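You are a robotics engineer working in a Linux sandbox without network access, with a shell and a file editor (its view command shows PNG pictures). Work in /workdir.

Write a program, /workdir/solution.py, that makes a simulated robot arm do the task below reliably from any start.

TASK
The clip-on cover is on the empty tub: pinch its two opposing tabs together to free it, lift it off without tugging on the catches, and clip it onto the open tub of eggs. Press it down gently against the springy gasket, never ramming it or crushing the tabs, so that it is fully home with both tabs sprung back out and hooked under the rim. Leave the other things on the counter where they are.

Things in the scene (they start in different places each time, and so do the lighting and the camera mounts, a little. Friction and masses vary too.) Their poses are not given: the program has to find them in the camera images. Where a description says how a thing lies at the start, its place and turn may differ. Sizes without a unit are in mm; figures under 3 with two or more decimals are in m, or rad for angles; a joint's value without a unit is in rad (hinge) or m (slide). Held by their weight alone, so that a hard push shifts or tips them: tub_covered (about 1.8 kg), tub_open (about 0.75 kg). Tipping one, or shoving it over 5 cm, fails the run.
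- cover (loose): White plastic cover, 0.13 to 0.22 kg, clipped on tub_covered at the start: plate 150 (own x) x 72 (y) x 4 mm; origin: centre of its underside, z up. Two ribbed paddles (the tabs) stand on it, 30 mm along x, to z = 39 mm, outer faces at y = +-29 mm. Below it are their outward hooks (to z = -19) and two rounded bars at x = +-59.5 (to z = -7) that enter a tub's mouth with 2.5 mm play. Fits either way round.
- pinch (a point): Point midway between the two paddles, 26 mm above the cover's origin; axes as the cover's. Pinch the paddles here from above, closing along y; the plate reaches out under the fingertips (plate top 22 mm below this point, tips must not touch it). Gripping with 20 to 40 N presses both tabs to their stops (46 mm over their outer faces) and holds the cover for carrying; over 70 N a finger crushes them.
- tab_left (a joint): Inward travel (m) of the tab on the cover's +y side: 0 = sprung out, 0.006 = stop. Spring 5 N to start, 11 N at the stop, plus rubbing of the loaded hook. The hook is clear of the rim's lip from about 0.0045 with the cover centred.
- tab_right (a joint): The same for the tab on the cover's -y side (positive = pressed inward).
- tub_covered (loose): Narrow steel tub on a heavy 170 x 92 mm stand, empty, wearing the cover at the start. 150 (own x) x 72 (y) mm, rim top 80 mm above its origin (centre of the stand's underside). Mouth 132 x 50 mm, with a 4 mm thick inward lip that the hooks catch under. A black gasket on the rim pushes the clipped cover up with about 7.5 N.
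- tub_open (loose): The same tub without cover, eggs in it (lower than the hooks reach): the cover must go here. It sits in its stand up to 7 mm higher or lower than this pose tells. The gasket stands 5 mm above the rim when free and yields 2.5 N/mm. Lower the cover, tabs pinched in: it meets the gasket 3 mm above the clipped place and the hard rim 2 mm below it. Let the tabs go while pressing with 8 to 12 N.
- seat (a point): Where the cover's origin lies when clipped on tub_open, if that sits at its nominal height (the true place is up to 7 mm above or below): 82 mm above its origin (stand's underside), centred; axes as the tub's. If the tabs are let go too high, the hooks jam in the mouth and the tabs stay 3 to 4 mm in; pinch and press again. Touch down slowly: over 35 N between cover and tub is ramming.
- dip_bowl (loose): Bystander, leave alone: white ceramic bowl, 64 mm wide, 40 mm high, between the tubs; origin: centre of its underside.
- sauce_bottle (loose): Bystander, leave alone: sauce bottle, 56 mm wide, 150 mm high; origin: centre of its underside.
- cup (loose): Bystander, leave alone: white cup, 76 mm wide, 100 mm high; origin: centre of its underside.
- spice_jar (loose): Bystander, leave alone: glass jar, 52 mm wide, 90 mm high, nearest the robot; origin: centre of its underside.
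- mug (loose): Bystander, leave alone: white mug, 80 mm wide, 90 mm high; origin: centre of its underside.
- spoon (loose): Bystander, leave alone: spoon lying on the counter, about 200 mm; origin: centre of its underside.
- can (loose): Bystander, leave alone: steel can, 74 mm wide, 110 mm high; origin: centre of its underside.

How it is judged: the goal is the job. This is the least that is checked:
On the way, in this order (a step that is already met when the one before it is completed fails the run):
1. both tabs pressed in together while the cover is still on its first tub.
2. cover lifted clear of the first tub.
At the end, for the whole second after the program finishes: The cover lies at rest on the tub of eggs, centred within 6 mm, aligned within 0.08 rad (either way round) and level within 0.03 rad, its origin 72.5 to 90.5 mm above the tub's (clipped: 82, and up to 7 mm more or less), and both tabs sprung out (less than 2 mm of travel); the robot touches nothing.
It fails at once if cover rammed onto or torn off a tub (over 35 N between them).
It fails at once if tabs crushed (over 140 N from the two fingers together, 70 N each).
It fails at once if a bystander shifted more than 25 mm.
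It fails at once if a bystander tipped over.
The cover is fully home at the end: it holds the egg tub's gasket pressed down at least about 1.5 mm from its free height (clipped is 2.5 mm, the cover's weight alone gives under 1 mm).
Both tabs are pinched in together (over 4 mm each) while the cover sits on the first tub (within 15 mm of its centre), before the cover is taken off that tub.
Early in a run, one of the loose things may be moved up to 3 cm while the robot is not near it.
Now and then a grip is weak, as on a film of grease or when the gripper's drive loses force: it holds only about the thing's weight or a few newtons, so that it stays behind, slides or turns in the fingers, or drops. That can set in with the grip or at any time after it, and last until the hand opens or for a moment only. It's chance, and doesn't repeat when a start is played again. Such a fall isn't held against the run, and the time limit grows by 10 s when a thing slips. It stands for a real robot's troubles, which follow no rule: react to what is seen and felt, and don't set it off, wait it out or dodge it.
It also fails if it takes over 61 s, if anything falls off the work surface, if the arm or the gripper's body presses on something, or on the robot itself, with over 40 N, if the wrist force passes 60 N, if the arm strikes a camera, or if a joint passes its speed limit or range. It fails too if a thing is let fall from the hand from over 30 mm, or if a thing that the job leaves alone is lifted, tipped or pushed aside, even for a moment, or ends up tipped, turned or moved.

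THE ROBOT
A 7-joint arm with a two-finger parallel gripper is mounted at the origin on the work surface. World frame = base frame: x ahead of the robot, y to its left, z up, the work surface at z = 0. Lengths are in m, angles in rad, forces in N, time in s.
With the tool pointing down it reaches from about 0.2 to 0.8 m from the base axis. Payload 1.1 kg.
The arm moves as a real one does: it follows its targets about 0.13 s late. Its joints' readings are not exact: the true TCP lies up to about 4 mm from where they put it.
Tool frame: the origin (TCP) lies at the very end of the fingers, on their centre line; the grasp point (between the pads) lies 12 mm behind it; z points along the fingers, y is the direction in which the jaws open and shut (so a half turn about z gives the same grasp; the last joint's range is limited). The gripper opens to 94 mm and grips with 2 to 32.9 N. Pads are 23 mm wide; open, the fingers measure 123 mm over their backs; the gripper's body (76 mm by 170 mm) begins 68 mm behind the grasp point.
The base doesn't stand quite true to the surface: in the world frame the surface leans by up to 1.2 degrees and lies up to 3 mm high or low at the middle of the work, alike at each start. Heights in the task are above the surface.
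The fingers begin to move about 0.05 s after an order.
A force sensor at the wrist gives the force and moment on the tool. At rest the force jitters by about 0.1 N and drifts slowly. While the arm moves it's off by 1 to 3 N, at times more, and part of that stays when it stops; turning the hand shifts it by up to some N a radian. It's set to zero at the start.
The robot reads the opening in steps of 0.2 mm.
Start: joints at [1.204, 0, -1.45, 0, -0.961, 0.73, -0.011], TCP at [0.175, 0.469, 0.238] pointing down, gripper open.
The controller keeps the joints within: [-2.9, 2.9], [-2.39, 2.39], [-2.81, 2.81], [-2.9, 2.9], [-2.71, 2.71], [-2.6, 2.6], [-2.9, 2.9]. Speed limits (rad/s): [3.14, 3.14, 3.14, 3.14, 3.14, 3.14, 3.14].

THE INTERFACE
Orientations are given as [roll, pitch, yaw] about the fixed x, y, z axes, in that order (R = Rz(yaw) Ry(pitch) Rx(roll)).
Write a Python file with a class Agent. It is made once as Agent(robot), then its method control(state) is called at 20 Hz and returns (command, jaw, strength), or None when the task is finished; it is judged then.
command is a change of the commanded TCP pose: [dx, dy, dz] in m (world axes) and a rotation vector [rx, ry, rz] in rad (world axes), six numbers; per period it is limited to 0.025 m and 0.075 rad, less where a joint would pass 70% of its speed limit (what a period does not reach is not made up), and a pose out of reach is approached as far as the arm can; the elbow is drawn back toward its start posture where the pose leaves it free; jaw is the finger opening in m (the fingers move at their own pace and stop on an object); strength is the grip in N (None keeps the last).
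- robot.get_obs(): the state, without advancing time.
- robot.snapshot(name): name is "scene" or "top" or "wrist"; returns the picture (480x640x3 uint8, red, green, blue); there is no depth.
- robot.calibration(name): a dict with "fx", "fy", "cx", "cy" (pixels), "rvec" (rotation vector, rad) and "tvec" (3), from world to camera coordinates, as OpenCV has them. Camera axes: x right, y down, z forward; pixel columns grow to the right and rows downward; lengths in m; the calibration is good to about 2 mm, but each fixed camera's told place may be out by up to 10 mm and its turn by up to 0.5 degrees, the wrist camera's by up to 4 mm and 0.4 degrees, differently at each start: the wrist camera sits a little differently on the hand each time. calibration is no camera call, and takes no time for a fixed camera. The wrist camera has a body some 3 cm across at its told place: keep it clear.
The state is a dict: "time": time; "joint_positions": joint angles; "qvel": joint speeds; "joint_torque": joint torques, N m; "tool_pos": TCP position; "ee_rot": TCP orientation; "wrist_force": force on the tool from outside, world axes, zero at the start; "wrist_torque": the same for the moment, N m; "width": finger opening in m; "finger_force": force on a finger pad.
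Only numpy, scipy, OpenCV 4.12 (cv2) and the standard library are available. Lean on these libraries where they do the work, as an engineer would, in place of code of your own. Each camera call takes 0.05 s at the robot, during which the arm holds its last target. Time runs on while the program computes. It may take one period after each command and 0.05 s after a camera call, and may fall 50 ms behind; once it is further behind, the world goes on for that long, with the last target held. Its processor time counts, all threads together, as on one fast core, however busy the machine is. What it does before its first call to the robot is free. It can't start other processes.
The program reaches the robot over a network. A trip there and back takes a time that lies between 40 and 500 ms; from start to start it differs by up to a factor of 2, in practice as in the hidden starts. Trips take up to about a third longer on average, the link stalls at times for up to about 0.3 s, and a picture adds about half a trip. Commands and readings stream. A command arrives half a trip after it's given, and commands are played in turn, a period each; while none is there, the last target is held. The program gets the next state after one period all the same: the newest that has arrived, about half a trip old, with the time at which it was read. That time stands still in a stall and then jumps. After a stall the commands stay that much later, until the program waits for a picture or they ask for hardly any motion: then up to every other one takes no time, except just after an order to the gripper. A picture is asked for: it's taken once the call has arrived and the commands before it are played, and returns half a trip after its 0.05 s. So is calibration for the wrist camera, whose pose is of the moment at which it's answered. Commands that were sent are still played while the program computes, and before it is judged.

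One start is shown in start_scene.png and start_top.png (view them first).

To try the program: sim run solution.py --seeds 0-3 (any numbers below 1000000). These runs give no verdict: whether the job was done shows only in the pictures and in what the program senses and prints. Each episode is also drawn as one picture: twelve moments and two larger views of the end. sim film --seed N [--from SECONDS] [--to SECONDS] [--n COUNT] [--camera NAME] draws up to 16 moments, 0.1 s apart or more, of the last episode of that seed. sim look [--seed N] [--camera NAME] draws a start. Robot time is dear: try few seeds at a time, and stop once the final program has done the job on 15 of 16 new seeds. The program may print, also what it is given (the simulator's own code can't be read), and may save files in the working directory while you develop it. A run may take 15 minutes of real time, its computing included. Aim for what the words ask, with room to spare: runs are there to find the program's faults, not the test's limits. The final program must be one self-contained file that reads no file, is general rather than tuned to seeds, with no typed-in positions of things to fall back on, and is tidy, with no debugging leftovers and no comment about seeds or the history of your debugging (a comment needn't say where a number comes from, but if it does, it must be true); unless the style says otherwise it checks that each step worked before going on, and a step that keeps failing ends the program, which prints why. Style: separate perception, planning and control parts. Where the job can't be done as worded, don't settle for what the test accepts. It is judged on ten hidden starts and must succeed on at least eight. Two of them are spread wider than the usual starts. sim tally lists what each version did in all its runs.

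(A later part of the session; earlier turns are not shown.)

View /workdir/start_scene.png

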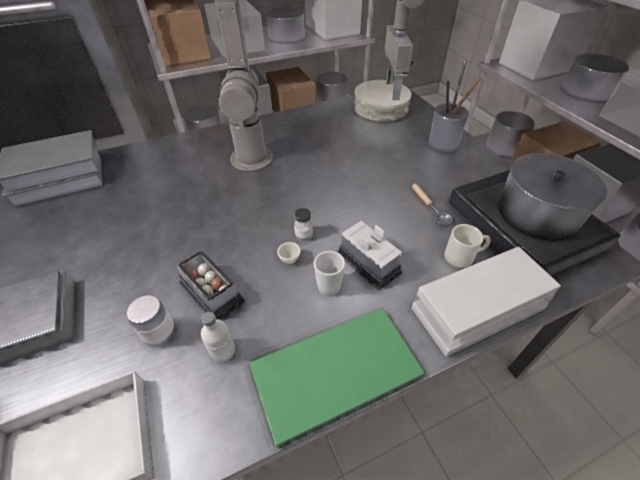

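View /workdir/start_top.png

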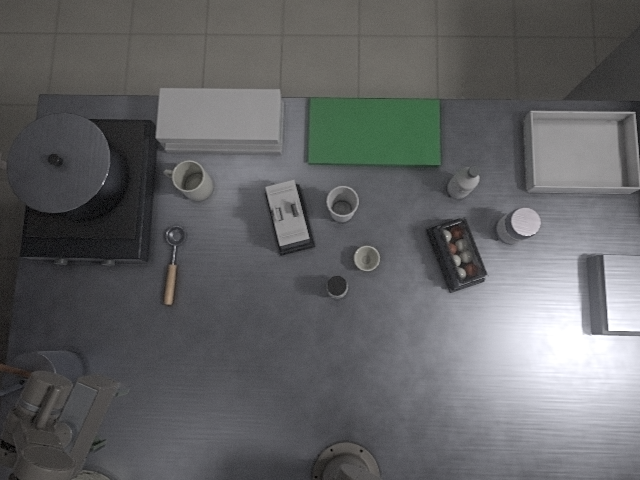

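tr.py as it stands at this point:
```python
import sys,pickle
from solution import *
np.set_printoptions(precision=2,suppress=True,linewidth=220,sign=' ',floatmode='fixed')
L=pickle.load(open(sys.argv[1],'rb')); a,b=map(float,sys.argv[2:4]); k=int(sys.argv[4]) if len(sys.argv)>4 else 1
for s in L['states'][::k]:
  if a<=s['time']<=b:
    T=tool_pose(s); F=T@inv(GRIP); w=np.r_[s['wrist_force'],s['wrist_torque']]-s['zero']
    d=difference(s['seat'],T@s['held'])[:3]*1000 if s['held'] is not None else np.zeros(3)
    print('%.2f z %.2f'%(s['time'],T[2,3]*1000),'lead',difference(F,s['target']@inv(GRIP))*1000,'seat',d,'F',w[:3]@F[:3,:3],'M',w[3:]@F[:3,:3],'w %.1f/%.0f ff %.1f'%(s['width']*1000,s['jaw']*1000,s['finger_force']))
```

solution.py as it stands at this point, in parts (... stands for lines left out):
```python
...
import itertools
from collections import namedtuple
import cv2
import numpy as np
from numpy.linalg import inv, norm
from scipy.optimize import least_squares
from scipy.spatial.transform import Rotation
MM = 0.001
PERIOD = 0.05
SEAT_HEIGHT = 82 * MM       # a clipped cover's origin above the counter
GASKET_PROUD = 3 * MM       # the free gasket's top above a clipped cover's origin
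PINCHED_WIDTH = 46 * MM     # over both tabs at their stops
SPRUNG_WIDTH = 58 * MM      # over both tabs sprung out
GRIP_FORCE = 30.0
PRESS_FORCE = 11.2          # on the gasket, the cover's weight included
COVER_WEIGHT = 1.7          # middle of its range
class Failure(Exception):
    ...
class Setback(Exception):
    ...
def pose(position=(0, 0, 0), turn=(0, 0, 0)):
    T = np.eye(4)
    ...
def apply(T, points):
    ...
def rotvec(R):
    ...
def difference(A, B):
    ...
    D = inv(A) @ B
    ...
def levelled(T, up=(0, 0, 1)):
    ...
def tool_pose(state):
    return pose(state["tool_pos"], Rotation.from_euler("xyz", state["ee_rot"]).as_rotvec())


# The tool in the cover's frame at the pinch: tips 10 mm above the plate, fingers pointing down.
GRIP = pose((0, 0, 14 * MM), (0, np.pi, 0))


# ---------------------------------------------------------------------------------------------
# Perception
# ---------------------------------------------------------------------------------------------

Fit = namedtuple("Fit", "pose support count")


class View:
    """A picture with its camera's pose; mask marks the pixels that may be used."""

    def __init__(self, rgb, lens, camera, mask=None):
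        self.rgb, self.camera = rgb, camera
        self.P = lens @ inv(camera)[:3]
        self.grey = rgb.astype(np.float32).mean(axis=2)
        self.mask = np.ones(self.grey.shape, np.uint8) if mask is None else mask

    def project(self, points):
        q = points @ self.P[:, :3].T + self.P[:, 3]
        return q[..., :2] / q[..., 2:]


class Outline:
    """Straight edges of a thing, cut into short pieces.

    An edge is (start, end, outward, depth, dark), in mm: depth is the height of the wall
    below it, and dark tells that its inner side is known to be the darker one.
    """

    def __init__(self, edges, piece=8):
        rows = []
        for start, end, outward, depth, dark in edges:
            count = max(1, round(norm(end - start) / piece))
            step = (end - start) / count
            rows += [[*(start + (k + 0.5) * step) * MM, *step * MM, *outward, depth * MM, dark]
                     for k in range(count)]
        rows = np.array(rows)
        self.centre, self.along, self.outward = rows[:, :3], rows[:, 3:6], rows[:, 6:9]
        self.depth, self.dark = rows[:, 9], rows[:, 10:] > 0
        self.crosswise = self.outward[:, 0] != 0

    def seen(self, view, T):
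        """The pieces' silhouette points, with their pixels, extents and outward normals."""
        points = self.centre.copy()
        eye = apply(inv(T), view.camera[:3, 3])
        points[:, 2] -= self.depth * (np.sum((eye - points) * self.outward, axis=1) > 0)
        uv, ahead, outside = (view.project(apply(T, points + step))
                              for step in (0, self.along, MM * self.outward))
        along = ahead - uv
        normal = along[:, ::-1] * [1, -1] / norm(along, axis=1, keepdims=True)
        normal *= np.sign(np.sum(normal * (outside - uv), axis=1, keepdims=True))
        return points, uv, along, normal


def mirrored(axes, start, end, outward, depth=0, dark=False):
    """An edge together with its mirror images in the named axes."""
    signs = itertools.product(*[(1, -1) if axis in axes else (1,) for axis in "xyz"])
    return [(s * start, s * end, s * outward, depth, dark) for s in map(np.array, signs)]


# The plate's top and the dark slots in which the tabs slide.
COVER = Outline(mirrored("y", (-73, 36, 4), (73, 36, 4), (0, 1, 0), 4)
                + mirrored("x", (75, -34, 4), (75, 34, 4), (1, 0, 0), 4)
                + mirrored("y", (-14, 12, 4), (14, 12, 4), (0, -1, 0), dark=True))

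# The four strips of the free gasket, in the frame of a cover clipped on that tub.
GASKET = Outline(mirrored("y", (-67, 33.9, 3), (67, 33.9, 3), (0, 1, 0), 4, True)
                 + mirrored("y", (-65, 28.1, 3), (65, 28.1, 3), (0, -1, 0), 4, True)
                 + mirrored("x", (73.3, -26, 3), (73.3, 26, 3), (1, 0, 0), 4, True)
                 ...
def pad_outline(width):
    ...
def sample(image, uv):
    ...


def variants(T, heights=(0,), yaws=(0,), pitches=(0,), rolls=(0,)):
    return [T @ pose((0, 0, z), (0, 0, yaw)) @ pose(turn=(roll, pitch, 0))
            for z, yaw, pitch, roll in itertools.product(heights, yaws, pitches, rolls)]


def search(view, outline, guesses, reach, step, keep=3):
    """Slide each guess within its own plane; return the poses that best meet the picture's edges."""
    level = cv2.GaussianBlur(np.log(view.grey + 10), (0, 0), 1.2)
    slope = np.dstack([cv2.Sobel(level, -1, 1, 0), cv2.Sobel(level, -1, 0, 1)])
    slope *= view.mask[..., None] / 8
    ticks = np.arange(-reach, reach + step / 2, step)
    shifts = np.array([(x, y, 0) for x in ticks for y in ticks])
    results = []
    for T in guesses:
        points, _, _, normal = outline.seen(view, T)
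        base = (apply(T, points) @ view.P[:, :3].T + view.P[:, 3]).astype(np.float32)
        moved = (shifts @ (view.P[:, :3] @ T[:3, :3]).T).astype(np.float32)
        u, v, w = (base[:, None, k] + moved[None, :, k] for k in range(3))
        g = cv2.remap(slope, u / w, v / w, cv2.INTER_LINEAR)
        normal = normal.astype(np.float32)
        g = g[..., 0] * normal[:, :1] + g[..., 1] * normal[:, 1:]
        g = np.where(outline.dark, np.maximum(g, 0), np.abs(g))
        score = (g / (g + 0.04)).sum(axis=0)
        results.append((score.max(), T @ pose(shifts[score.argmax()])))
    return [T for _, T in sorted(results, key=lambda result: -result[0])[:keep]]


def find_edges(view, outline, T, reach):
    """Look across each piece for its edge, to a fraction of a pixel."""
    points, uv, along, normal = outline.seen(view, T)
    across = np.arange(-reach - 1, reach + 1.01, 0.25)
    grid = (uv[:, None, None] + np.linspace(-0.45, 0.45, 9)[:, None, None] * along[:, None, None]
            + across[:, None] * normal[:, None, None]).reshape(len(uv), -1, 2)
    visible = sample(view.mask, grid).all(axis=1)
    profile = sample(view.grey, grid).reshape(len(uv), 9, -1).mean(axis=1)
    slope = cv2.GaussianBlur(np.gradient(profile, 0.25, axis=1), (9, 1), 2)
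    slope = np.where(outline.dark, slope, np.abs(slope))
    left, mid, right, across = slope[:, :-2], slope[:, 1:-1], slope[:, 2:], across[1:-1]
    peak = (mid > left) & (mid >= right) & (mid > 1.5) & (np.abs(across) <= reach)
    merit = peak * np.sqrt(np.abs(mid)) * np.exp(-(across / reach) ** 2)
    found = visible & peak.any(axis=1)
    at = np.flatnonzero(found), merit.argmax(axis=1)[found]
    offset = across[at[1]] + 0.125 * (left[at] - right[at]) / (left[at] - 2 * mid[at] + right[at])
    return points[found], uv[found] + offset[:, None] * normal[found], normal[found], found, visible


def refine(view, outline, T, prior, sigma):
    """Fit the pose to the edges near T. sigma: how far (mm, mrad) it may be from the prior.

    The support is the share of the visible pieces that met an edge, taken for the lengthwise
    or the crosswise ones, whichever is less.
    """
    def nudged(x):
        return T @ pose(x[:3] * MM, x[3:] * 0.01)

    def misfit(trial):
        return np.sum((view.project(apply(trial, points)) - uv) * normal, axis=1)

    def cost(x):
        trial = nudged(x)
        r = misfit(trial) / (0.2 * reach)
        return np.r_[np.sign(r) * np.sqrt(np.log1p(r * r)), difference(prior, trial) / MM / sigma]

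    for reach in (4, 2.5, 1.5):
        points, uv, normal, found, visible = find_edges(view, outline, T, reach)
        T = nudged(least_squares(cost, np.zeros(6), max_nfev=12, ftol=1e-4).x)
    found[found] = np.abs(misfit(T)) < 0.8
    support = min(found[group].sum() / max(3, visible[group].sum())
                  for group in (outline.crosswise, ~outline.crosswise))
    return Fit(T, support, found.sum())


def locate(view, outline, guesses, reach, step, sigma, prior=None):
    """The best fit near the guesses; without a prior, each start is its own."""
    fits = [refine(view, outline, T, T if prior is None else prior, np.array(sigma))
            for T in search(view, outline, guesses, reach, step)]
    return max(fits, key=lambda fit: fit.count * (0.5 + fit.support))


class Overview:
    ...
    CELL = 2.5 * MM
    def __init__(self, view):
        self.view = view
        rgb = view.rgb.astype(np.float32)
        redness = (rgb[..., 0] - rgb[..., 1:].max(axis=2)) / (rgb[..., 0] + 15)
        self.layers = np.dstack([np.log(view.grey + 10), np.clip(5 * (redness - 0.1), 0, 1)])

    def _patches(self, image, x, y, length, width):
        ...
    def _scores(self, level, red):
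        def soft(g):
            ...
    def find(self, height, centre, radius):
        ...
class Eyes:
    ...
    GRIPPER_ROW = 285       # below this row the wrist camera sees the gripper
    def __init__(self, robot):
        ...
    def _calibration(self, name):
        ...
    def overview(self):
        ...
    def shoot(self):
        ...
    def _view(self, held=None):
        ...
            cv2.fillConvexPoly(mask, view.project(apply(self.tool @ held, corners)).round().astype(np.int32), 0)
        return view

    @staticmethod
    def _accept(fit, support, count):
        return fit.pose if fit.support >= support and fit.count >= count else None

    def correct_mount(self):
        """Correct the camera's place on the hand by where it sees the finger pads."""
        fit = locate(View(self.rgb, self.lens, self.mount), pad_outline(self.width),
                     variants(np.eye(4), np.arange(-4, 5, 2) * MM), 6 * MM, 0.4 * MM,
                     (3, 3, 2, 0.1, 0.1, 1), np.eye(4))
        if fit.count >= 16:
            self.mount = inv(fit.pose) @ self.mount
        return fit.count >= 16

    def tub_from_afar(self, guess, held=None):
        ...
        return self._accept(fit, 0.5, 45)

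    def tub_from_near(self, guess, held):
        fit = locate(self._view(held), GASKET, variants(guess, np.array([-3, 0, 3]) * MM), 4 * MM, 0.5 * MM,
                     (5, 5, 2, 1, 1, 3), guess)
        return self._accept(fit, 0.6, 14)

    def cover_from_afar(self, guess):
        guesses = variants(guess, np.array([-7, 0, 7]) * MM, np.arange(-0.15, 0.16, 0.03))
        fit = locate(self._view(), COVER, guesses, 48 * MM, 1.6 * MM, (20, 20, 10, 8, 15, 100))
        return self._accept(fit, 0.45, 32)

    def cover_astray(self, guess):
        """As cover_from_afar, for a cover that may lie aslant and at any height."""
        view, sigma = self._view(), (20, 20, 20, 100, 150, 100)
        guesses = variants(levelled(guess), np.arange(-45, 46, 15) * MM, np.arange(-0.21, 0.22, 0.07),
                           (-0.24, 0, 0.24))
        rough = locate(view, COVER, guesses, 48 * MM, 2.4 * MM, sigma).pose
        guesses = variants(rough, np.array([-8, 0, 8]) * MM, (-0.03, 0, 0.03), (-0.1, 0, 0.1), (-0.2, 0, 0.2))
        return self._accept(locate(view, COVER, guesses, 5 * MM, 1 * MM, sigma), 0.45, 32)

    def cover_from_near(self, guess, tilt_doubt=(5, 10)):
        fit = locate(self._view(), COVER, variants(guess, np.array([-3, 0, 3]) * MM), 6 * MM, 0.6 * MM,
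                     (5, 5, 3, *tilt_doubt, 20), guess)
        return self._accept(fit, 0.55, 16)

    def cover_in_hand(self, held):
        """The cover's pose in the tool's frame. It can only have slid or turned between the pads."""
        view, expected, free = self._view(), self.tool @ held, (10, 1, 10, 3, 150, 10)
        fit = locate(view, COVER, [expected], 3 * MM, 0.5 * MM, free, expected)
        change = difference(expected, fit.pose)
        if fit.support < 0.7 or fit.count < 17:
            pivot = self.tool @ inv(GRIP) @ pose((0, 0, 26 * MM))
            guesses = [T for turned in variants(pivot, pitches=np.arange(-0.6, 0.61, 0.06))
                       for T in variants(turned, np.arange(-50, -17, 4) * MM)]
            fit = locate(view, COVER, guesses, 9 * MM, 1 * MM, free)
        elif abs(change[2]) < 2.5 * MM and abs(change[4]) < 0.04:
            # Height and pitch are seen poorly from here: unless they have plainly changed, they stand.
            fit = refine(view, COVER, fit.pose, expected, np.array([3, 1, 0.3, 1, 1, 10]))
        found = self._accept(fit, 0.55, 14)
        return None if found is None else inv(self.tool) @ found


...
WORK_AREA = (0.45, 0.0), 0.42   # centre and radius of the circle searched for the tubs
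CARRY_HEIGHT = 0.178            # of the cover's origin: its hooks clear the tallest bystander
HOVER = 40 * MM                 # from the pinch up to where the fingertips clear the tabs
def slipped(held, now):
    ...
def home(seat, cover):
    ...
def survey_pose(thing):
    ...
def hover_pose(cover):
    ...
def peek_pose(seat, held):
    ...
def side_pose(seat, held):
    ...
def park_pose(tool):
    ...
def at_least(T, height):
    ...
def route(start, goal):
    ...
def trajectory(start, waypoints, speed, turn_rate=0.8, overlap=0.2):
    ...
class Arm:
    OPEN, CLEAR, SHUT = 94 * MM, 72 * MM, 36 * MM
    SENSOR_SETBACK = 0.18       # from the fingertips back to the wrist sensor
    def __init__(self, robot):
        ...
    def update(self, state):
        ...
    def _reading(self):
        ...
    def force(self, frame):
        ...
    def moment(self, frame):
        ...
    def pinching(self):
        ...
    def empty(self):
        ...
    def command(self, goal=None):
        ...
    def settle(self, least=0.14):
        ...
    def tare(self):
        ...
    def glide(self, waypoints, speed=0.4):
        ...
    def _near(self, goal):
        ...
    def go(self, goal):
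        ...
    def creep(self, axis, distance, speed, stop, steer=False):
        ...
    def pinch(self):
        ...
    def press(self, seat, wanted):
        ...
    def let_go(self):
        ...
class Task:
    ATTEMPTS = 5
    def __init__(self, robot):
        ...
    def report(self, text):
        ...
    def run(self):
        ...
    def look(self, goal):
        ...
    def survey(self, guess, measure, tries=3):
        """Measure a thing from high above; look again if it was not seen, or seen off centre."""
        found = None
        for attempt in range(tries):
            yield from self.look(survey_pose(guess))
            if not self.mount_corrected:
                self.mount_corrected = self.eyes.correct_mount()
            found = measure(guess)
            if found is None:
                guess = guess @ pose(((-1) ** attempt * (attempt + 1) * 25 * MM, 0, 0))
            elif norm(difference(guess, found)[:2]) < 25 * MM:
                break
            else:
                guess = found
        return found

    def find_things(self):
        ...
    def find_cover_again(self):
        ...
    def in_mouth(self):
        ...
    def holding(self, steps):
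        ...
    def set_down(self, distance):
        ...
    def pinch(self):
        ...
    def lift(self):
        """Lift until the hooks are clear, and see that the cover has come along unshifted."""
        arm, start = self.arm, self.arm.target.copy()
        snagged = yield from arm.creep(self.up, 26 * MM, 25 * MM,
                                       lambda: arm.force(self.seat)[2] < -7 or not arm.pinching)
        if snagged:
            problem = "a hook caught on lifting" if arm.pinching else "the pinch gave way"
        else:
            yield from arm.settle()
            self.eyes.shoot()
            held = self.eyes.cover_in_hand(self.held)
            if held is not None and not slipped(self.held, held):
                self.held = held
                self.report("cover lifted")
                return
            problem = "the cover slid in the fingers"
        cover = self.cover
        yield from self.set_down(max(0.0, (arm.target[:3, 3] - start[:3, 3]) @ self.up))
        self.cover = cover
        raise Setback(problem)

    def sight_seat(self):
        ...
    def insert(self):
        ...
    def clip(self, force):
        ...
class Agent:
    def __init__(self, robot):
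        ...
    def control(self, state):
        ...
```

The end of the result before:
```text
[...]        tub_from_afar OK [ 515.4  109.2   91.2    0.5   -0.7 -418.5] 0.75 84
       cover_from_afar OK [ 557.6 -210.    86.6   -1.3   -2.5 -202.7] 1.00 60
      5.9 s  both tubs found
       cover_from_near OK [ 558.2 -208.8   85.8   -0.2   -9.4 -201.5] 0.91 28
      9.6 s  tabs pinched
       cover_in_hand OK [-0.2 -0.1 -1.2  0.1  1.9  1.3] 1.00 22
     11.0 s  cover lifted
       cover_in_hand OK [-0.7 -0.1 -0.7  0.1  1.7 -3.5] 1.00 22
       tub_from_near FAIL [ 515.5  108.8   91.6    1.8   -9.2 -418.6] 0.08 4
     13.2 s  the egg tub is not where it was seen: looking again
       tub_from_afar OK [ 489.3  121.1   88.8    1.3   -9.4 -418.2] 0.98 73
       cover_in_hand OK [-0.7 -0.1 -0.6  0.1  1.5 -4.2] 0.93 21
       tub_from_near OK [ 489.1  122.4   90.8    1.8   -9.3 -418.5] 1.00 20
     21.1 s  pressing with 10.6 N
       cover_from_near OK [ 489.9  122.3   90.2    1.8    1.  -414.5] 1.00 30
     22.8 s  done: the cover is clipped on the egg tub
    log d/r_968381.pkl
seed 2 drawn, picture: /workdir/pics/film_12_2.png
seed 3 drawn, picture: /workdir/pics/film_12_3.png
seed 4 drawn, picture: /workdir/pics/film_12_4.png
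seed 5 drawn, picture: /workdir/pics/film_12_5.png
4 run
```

```bash
cd /workdir; cat > ov.py <<'E'
import sys,pickle
import solution as S
from solution import *
L=pickle.load(open(sys.argv[1],'rb')); idx=[int(a) for a in sys.argv[2].split(',')] if len(sys.argv)>2 else range(len(L['shots']))
out=[]
for i in idx:
    rgb,tool,w,K=L['shots'][i]; im=cv2.resize((255*(rgb[:330,160:480,::-1]/255)**.7).astype(np.uint8),None,fx=2,fy=2,interpolation=cv2.INTER_CUBIC); names=''
    for n,j,a,m,r in L['fits']:
        if j!=i or n=='correct_mount': continue
        names+=n+('' if r is not None else '!')+' '
        if r is None: continue
        T=tool@r if n=='cover_in_hand' else r
        for u in (GASKET if n.startswith('tub') else COVER).seen(View(rgb,K,tool@m),T)[1]: cv2.circle(im,tuple(np.round((u-[160,0])*2+.5).astype(int)),1,(0,0,255),-1)
    cv2.putText(im,f'{i} {names}',(5,650),0,.6,(0,255,255),2); out.append(im)
while len(out)%3: out.append(out[0]*0)
cv2.imwrite(sys.argv[3] if len(sys.argv)>3 else 'm.png',np.vstack([np.hstack(out[i:i+3]) for i in range(0,len(out),3)]))
E
python3 ov.py d/r_1015514.pkl 1,2,3,4,5,6 m.png; python3 ov.py d/r_1153111.pkl 5,6,7,8,9,10 m2.png; python3 tr.py d/r_1015514.pkl 9.4 12 2
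```

View /workdir/m.png

View /workdir/m2.png

```text
9.46 z 97.08 lead [-0.28 -0.08 -0.63  1.12  2.27 -0.19] seat [ 0.00  0.00  0.00] F [ 0.05 -0.03  0.21] M [-0.00  0.00  0.00] w 72.1/72 ff 0.0
9.56 z 97.05 lead [-0.27 -0.08 -0.60  1.12  2.25 -0.19] seat [-172.56  415.78   -7.44] F [ 0.04 -0.14 -0.06] M [ 0.01 -0.00  0.00] w 72.1/36 ff 0.0
9.62 z 97.06 lead [-0.26 -0.06 -0.61  1.14  2.19 -0.20] seat [-172.57  415.76   -7.44] F [-0.01 -0.05 -0.13] M [ 0.01  0.01 -0.00] w 71.3/36 ff 0.0
9.76 z 97.15 lead [-0.41 -0.70 -0.70 -0.47  2.64 -0.09] seat [-172.45  416.40   -7.35] F [-0.57 -0.45  3.96] M [-0.11  0.10  0.02] w 48.5/36 ff 9.9
9.85 z 97.20 lead [-0.41 -0.65 -0.75 -0.36  2.65 -0.06] seat [-172.44  416.35   -7.30] F [-0.30 -1.65  4.71] M [-0.36  0.07  0.03] w 45.3/36 ff 30.0
9.96 z 97.18 lead [-0.40 -0.66  0.52 -0.36  2.63 -0.08] seat [-172.45  416.35   -7.31] F [-0.36 -1.77  4.63] M [-0.37  0.08  0.02] w 45.3/36 ff 30.0
10.06 z 97.20 lead [-0.41 -0.62  3.00 -0.31  2.63 -0.04] seat [-172.44  416.31   -7.30] F [-0.34 -1.79  4.84] M [-0.39  0.09  0.02] w 45.3/36 ff 30.0
10.15 z 97.20 lead [-0.42 -0.65  5.50 -0.35  2.69 -0.04] seat [-172.42  416.34   -7.30] F [-0.32 -1.76  4.67] M [-0.37  0.09  0.03] w 45.3/36 ff 30.0
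10.26 z 97.26 lead [-0.41 -0.64  7.94 -0.28  2.64 -0.07] seat [-172.42  416.33   -7.24] F [ 0.63 -0.90  4.67] M [-0.19 -0.10  0.02] w 45.3/36 ff 30.0
10.36 z 97.33 lead [-0.32 -0.61  9.50 -0.08  2.29 -0.08] seat [-172.51  416.30   -7.17] F [ 3.19  1.63  4.36] M [ 0.31 -0.57  0.02] w 45.3/36 ff 30.0
10.46 z 98.19 lead [ 0.14 -0.25  9.50  1.73  0.12 -0.03] seat [-172.98  415.91   -6.30] F [ 1.89  1.65  2.00] M [ 0.37 -0.42 -0.01] w 45.3/36 ff 29.9
10.56 z 100.39 lead [ 1.70  1.01  9.51  5.17 -4.07  0.01] seat [-174.54  414.55   -4.10] F [ 0.09  2.91 -2.73] M [ 0.61 -0.07 -0.01] w 45.3/36 ff 29.9
10.65 z 102.90 lead [ 2.11  0.92  9.51  4.61 -4.72  0.15] seat [-174.95  414.64   -1.59] F [ 0.33  1.54 -2.62] M [ 0.25 -0.00 -0.01] w 45.3/36 ff 29.9
10.76 z 106.43 lead [ 1.84  0.73  8.48  3.79 -3.69  0.15] seat [-174.67  414.85    1.93] F [ 0.07  0.31 -2.33] M [-0.00 -0.00 -0.01] w 45.3/36 ff 29.9
10.86 z 109.89 lead [ 1.14  0.16  7.51  1.97 -1.57  0.20] seat [-173.97  415.46    5.40] F [-0.13 -0.09 -1.78] M [ 0.00 -0.02  0.01] w 45.3/36 ff 29.9
10.96 z 113.13 lead [ 0.68 -0.24  6.77  0.79 -0.20  0.19] seat [-173.52  415.89    8.63] F [ 0.43 -0.08 -1.99] M [ 0.01 -0.00 -0.00] w 45.3/36 ff 29.9
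11.06 z 116.06 lead [ 0.41 -0.47  6.34  0.13  0.59  0.15] seat [-173.25  416.13   11.56] F [ 0.07  0.01 -2.00] M [ 0.00 -0.01 -0.00] w 45.3/36 ff 29.9
11.15 z 118.51 lead [ 0.33 -0.58  3.94 -0.20  0.86  0.15] seat [-173.18  416.25   14.01] F [-0.10  0.36 -2.23] M [-0.00 -0.01  0.00] w 45.3/36 ff 29.9
11.32 z 122.57 lead [ 0.14 -0.75 -0.12 -0.63  1.40  0.18] seat [-172.99  416.42   18.07] F [-0.14  0.01 -1.56] M [ 0.00 -0.01 -0.00] w 45.3/36 ff 29.9
11.42 z 123.38 lead [ 0.01 -0.84 -0.93 -0.93  1.76  0.16] seat [-172.87  416.51   18.88] F [ 0.12  0.15 -1.82] M [ 0.00 -0.02 -0.00] w 45.3/36 ff 29.9
11.82 z 123.33 lead [ 0.15 -0.73 -0.89 -0.61  1.34  0.19] seat [-173.01  416.40   18.84] F [-0.02 -0.14 -1.91] M [ 0.01 -0.01  0.00] w 45.3/36 ff 29.9
11.93 z 123.32 lead [ 0.15 -0.72 -0.87 -0.58  1.34  0.16] seat [-173.00  416.39   18.83] F [ 0.08  0.03 -1.98] M [ 0.01 -0.01 -0.01] w 45.3/36 ff 29.9
```

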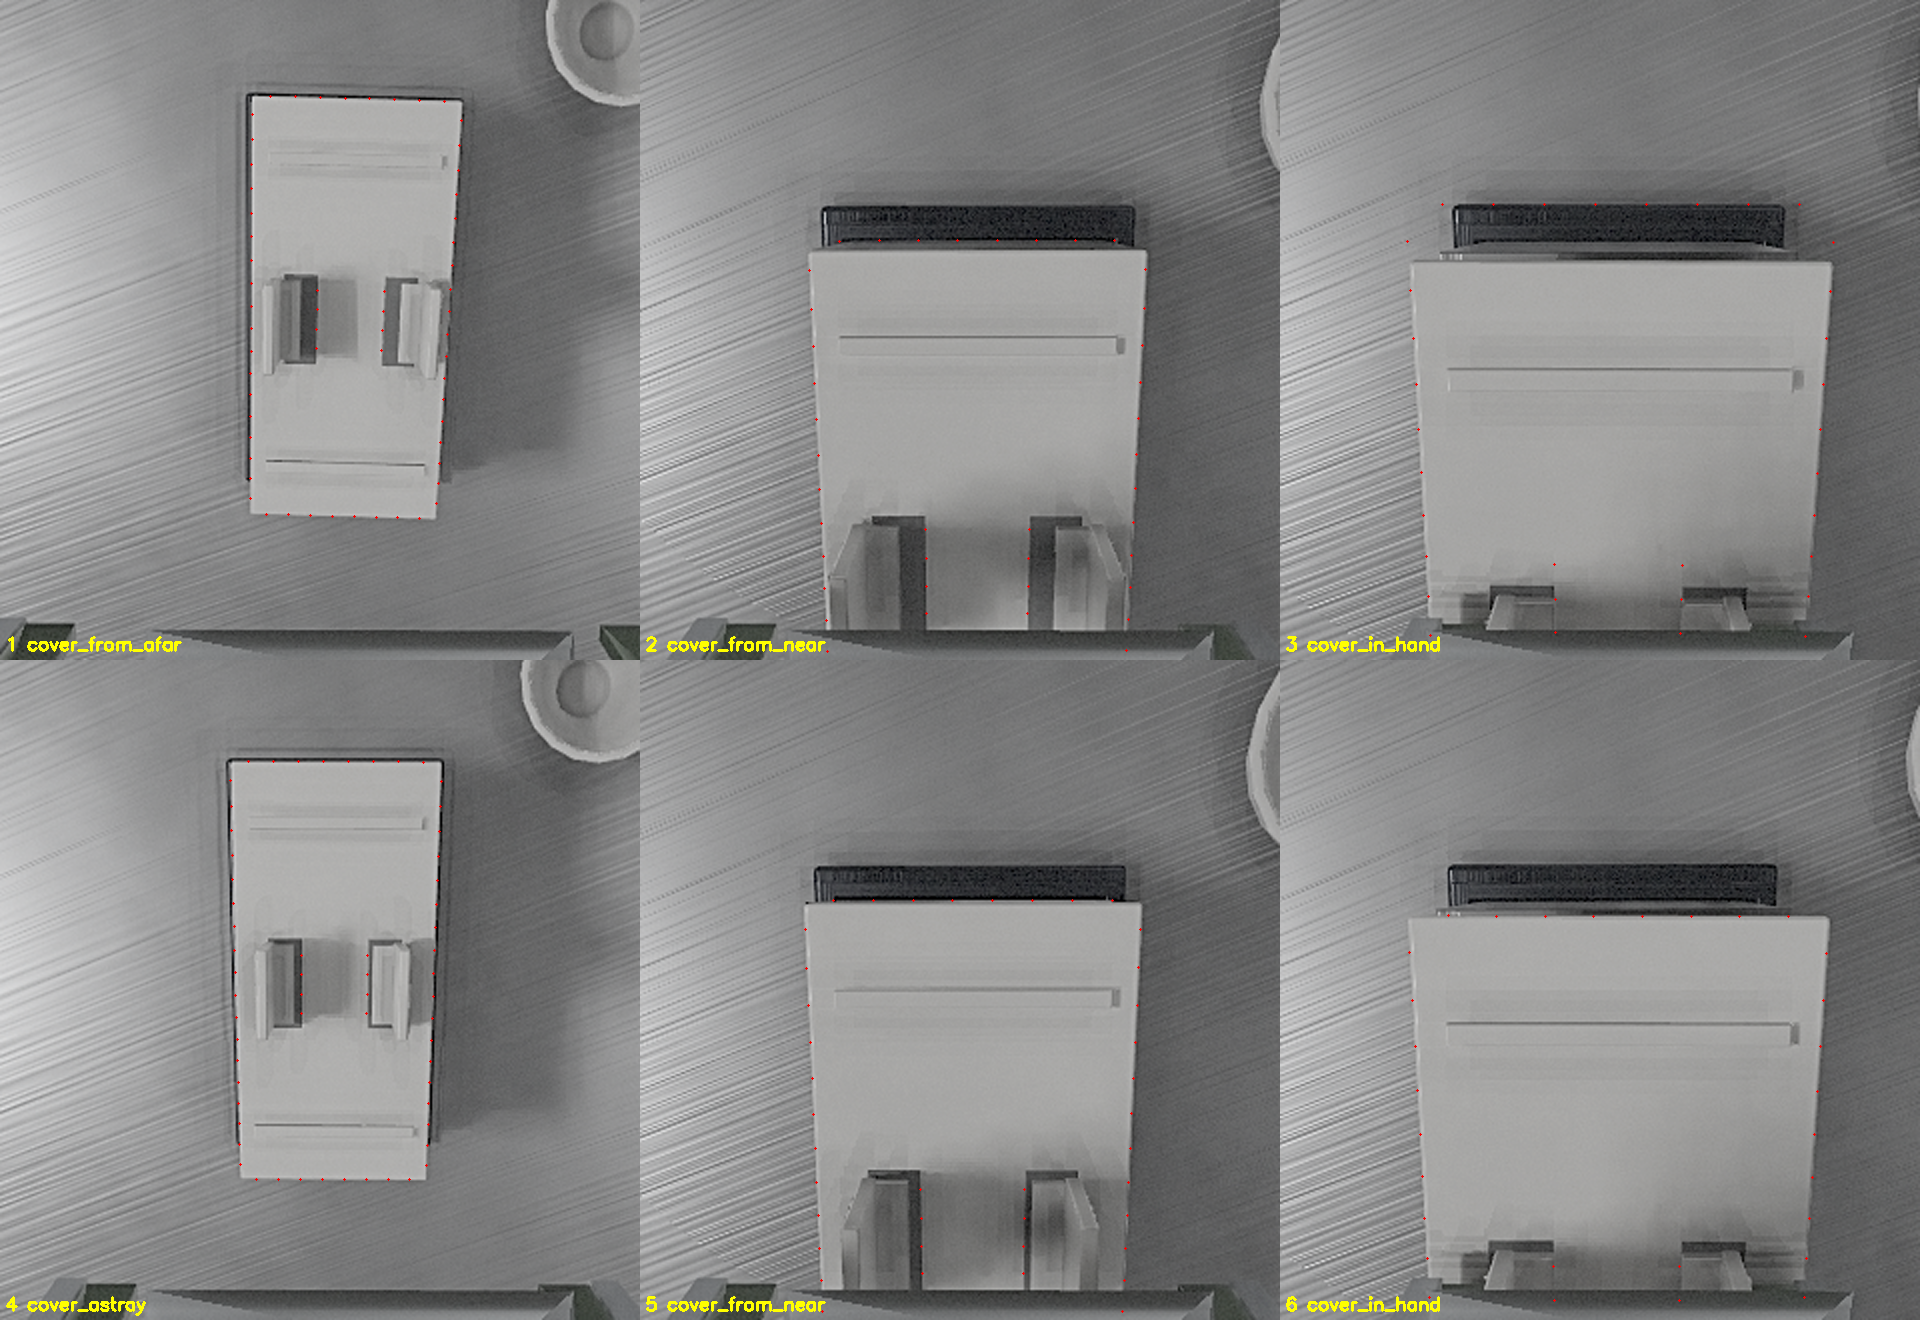

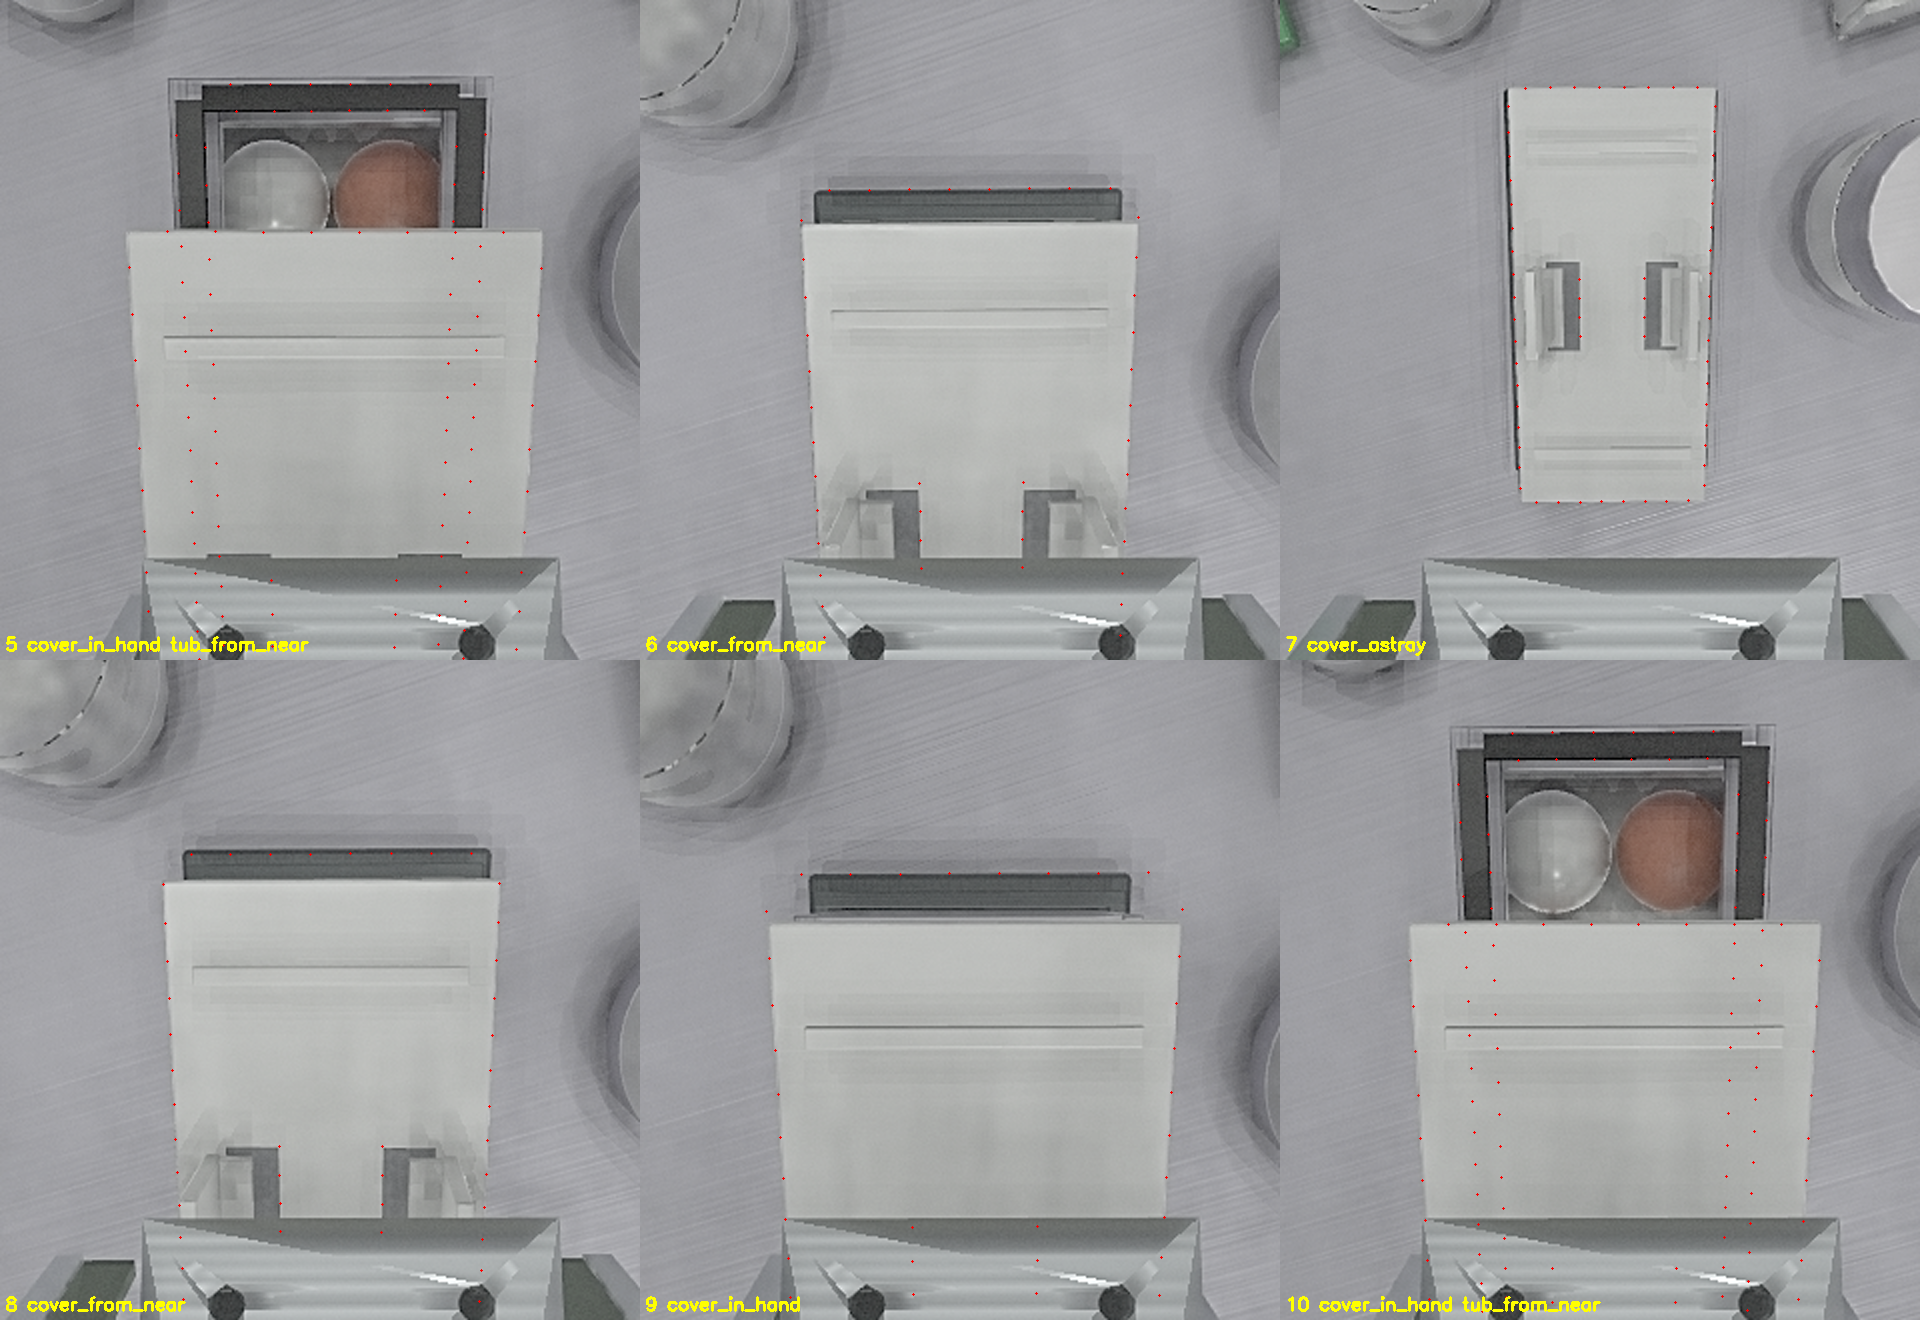

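```bash
cd /workdir; python3 - <<'E'
s=open('solution.py').read()
def rep(a,b,n=1):
    global s
    assert s.count(a)==n,(a,s.count(a)); s=s.replace(a,b)
rep('Fit = namedtuple("Fit", "pose support count")','Fit = namedtuple("Fit", "pose support count misses")')
rep('''        self.grey = rgb.astype(np.float32).mean(axis=2)
''','''        self.grey = rgb.astype(np.float32).mean(axis=2)
        self.level = cv2.GaussianBlur(np.log(self.grey + 10), (0, 0), 1.1)
''')
rep('''    An edge is (start, end, outward, depth, dark), in mm: depth is the height of the wall
    below it, and dark tells that its inner side is known to be the darker one.
''','''    An edge is (start, end, outward, depth, dark, plain), in mm. depth is the height of the wall
    below it; dark tells that its inner side is the darker one; plain is how far inward from it
    the surface is of even brightness.
''')
rep("for start, end, outward, depth, dark in edges:","for start, end, outward, depth, dark, plain in edges:")
rep("depth * MM, dark]","depth * MM, dark, plain * MM]")
rep("self.depth, self.dark = rows[:, 9], rows[:, 10:] > 0","self.depth, self.dark, self.plain = rows[:, 9], rows[:, 10:11] > 0, rows[:, 11:]")
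rep('''        return points, uv, along, normal

''','''        return points, uv, along, normal

    def inner(self, view, T):
        """For each piece, the pixel step from the edge to the far end of its even surface."""
        edge, far = (view.project(apply(T, self.centre - k * self.plain * self.outward)) for k in (0, 1))
        return far - edge

''')
rep("depth=0, dark=False):","depth=0, dark=False, plain=0):")
rep("s * outward, depth, dark) for","s * outward, depth, dark, plain) for")
rep('''(0, 1, 0), 4)
''','''(0, 1, 0), 4, plain=5)
''')
rep('''(1, 0, 0), 4)
                + mirrored("y", (-14, 12, 4), (14, 12, 4), (0, -1, 0), dark=True))''','''(1, 0, 0), 4, plain=14)
                + mirrored("y", (-14, 12, 4), (14, 12, 4), (0, -1, 0), dark=True)
                + mirrored("xy", (16, 13, 4), (16, 19, 4), (1, 0, 0), dark=True))''')
rep('''    level = cv2.GaussianBlur(np.log(view.grey + 10), (0, 0), 1.2)
    slope = np.dstack([cv2.Sobel(level, -1, 1, 0), cv2.Sobel(level, -1, 0, 1)])
''','''    slope = np.dstack([cv2.Sobel(view.level, -1, 1, 0), cv2.Sobel(view.level, -1, 0, 1)])
''')
rep('''        g = cv2.remap(slope, u / w, v / w, cv2.INTER_LINEAR)
        normal = normal.astype(np.float32)
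''','''        u, v, normal = u / w, v / w, normal.astype(np.float32)
        g = cv2.remap(slope, u, v, cv2.INTER_LINEAR)
''')
rep('''        score = (g / (g + 0.04)).sum(axis=0)
''','''        g /= g + 0.04
        if outline.plain.any():
            near, far = (cv2.remap(view.level, u + step[:, :1], v + step[:, 1:], cv2.INTER_LINEAR)
                         for step in (-3 * normal, outline.inner(view, T).astype(np.float32)))
            g *= evenness(outline, near, far)
        score = g.sum(axis=0)
''')
rep('''def search(view''','''def evenness(outline, near, far):
    """From 1 down to 0 as the levels just inside an edge and further in disagree."""
    return 1 / (1 + (outline.plain > 0) * np.square(np.square((near - far) / 0.15)))


def search(view''')
rep('''    merit = peak * np.sqrt(np.abs(mid)) * np.exp(-(across / reach) ** 2)
''','''    even = evenness(outline, sample(view.level, uv[:, None] + (across[:, None] - 2.5) * normal[:, None]),
                    sample(view.level, (uv + outline.inner(view, T))[:, None]))
    peak &= even > 0.15
    merit = peak * even * np.sqrt(np.abs(mid)) * np.exp(-(across / reach) ** 2)
''')
rep("return Fit(T, support, found.sum())","return Fit(T, support, found.sum(), visible.sum() - found.sum())")
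rep("fit.count * (0.5 + fit.support)","fit.count - fit.misses")
rep("np.dstack([np.log(view.grey + 10), np.clip","np.dstack([np.log(view.grey + 10), np.clip")
open('solution.py','w').write(s)
E
cat > replay.py <<'E'
import sys,pickle,glob,time
from solution import *
np.set_printoptions(precision=1,suppress=True,linewidth=220,sign=' ',floatmode='fixed')
last=[None]; acc=Eyes._accept
def a2(f,*a): last[0]=f; return acc(f,*a)
Eyes._accept=staticmethod(a2)
for f in sys.argv[2:] or sorted(glob.glob('d/r_*')):
    L=pickle.load(open(f,'rb')); print(f)
    for n,j,a,m,r in L['fits']:
        if n=='correct_mount' or not n.startswith(tuple(sys.argv[1].split(','))): continue
        e=Eyes.__new__(Eyes); e.rgb,e.tool,e.width,e.lens=L['shots'][j]; e.mount=m
        if n=='cover_from_afar': a=a[:1]
        t=time.process_time(); q=getattr(e,n)(*a); t=time.process_time()-t; F=last[0]
        p=inv(e.tool)@F.pose if n=='cover_in_hand' else F.pose
        print('  %2d %-16s'%(j,n),'OK  ' if q is not None else 'FAIL','vs guess',difference(a[0],p)*1000,'vs old',difference(r,p)[:3]*1000 if r is not None else None,'%.2f %d %d  %.2fs'%(*F[1:],t))
E
OMP_NUM_THREADS=1 python3 replay.py cover
```

```text
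d/r_1015514.pkl
   1 cover_from_afar  OK   vs guess [ -1.2  -6.3   0.9  -0.2  -4.1 -27.5] vs old [-0.1  0.0  0.1] 0.91 60 4  0.34s
   2 cover_from_near  OK   vs guess [-1.2  0.2 -0.2  0.4  1.2  3.5] vs old [-2.1  0.0  0.1] 1.00 28 0  0.06s
   3 cover_in_hand    OK   vs guess [-2.0 -0.0 -0.3 -1.0 -9.4 -3.4] vs old [-9.4  0.1  0.3] 0.62 17 3  0.22s
   4 cover_astray     OK   vs guess [ -1.3  -1.2   2.4  -7.5 -19.9  -3.8] vs old [ 0.0 -0.0 -0.1] 1.00 64 0  0.64s
   5 cover_from_near  OK   vs guess [-0.5  0.9 -0.9 -3.2 16.1  0.1] vs old [-0.9  0.1 -0.0] 0.90 27 1  0.08s
   6 cover_in_hand    OK   vs guess [-1.1  0.1 -0.4  0.0  0.2 -1.3] vs old [ 0.0  0.0 -0.0] 0.88 19 1  0.04s
   7 cover_in_hand    OK   vs guess [ 0.0  0.2 -0.3  0.0  0.1 -1.3] vs old [ 0.0  0.0  0.0] 1.00 20 0  0.04s
   8 cover_from_near  OK   vs guess [  0.1  -0.8  -0.7   0.3 -25.1  -0.1] vs old [-1.2  0.4  2.3] 0.89 26 2  0.07s
d/r_1153111.pkl
   2 cover_from_afar  OK   vs guess [  8.4  -1.4   2.0  -1.6 -12.6 -31.6] vs old [ 0.0 -0.0 -0.0] 0.93 61 3  0.35s
   3 cover_from_near  OK   vs guess [ 0.3  0.2  0.2 -0.2 10.4  0.6] vs old [-0.0  0.0  0.3] 0.90 31 1  0.07s
   4 cover_in_hand    OK   vs guess [-0.1  0.2 -0.6  0.0  0.3 -0.4] vs old [-0.0  0.0  0.0] 0.70 20 4  0.05s
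   5 cover_in_hand    OK   vs guess [-0.7  0.2 -0.1  0.0  0.0 -2.7] vs old [-0.0 -0.0  0.1] 1.00 24 0  0.04s
   6 cover_from_near  OK   vs guess [ 0.4 -1.1 -1.0 -0.8  4.5  3.0] vs old [-6.9 -0.0  0.4] 0.90 31 1  0.06s
   7 cover_astray     OK   vs guess [-0.4 -1.5 -1.0 23.8  4.6  1.9] vs old [ 0.1 -0.0 -0.2] 1.00 64 0  0.78s
   8 cover_from_near  OK   vs guess [  1.3   0.4  -0.5 -28.6  -0.5   0.7] vs old [-5.3 -0.0  0.0] 0.80 30 2  0.07s
   9 cover_in_hand    OK   vs guess [-5.5  0.4  0.5 -0.2 18.4 -2.2] vs old [-8.0  0.2  0.7] 0.88 19 1  0.21s
  10 cover_in_hand    OK   vs guess [-8.6  0.2  0.4 -0.1 11.2 -5.0] vs old [ 0.0 -0.0  0.0] 0.92 19 1  0.21s
  11 cover_from_near  OK   vs guess [ 0.7 -1.4 -0.3 -0.9 10.6  5.4] vs old [-5.8 -0.0  0.3] 1.00 32 0  0.06s
  12 cover_astray     OK   vs guess [ -0.6  -1.6  -0.6  20.9 -17.5   4.8] vs old [ 0.1 -0.0 -0.2] 0.85 60 4  0.80s
  13 cover_from_near  OK   vs guess [  1.5   0.2  -0.5 -28.2  30.8  -0.3] vs old [-4.2 -0.0  0.2] 0.90 31 1  0.07s
  14 cover_in_hand    OK   vs guess [-4.5  0.1 -1.2 -0.1 -9.1  1.4] vs old [-2.1 -0.0 -0.7] 1.00 21 0  0.23s
  15 cover_in_hand    OK   vs guess [-2.1  0.0 -0.1  0.0  0.0 -0.7] vs old [-0.0  0.0 -0.0] 1.00 21 0  0.05s
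  16 cover_from_near  OK   vs guess [ 0.1 -0.4 -0.4 -0.3 12.7 -0.1] vs old [-0.0  0.0  0.3] 1.00 32 0  0.06s
d/r_663820.pkl
   2 cover_from_afar  OK   vs guess [ -2.8 -17.8   3.6   2.8   5.4 -37.7] vs old [ 0.0  0.0  0.0] 0.95 62 2  0.36s
   3 cover_from_near  OK   vs guess [ 1.0  0.2  0.4  0.2  4.1  4.4] vs old [-0.0 -0.1  0.4] 0.70 25 3  0.07s
   4 cover_in_hand    OK   vs guess [-0.0 -0.3 -0.2  0.0  0.0  3.0] vs old [ 0.0 -0.1  0.9] 1.00 22 0  0.04s
   5 cover_in_hand    OK   vs guess [-0.4  0.2  0.0  0.0 -0.1 -7.2] vs old [ 0.0  0.1 -1.8] 0.85 19 2  0.05s
   6 cover_from_near  OK   vs guess [-0.2  1.4 -1.6  0.5  7.2  4.5] vs old [-0.0  0.0  0.1] 0.60 27 5  0.07s
   7 cover_from_afar  OK   vs guess [-0.6  0.9 -1.4 -1.2 13.0  4.1] vs old [ 0.0  0.0 -0.1] 0.90 60 4  0.36s
d/r_749523.pkl
   1 cover_from_afar  OK   vs guess [ 12.2   0.0   1.6  -2.6  -6.0 -36.1] vs old [-0.1 -0.0  0.1] 0.93 61 3  0.37s
   2 cover_from_near  OK   vs guess [-0.7 -0.1  0.3  0.0  2.3  0.7] vs old [-0.0  0.0  0.1] 0.90 27 1  0.06s
   3 cover_in_hand    OK   vs guess [-0.1  0.0 -0.2  0.0  0.1  4.3] vs old [-0.0 -0.1 -0.0] 0.86 20 2  0.05s
   4 cover_in_hand    OK   vs guess [-0.2  0.1 -0.0  0.0 -0.0 -2.5] vs old [-0.0  0.0  0.2] 0.93 21 1  0.04s
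   7 cover_from_near  OK   vs guess [-1.7 -0.4 -2.0 -0.1  4.8 -2.8] vs old [-2.2  0.0 -0.1] 0.80 26 2  0.05s
   8 cover_from_afar  OK   vs guess [-2.1 -0.1 -2.0  0.8 -3.9 -5.2] vs old [-0.1  0.0  0.2] 0.91 60 4  0.34s
d/r_890428.pkl
   1 cover_from_afar  OK   vs guess [ -3.5   6.2   6.3  -4.5  -5.6 -19.5] vs old [-0.1  0.0  0.1] 0.95 62 2  0.39s
   2 cover_from_near  OK   vs guess [ 0.8  0.4 -0.0  0.5  1.9  1.0] vs old [-0.0  0.0  0.0] 0.80 27 5  0.06s
   3 cover_in_hand    OK   vs guess [ 0.3  0.4 -0.4  0.0  0.2 -0.6] vs old [-0.0  0.0 -0.0] 0.70 20 4  0.04s
   4 cover_in_hand    OK   vs guess [-0.3 -0.0 -0.1  0.0  0.0  0.8] vs old [-0.0 -0.0  0.0] 0.80 21 3  0.03s
   5 cover_from_near  OK   vs guess [ 0.5  0.3 -1.8  1.3  0.1  0.4] vs old [-0.9 -0.0  0.1] 0.86 29 3  0.06s
d/r_968381.pkl
   1 cover_from_afar  OK   vs guess [  2.4  -3.1   4.6  -1.2  -3.0 -28.1] vs old [-0.0  0.0  0.0] 0.93 61 3  0.35s
   2 cover_from_near  OK   vs guess [ 0.3  1.3 -0.4  1.2 -0.8  1.9] vs old [-0.0 -0.1  0.5] 0.82 27 5  0.07s
   3 cover_in_hand    OK   vs guess [-0.1  0.7 -0.6  0.0  0.3  1.9] vs old [-0.0 -0.0 -0.0] 0.80 22 2  0.05s
   4 cover_in_hand    OK   vs guess [-0.5  0.0  0.5 -0.0 -0.3 -4.8] vs old [ 0.0  0.0 -0.0] 0.80 22 2  0.05s
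   6 cover_in_hand    OK   vs guess [-0.0  0.0  0.1 -0.0 -0.1 -0.7] vs old [-0.0 -0.0 -0.0] 0.80 21 3  0.04s
   7 cover_from_near  OK   vs guess [ 0.7  0.2 -0.5 -0.5 11.6  4.8] vs old [-0.1 -0.0  0.1] 0.95 31 1  0.06s
```

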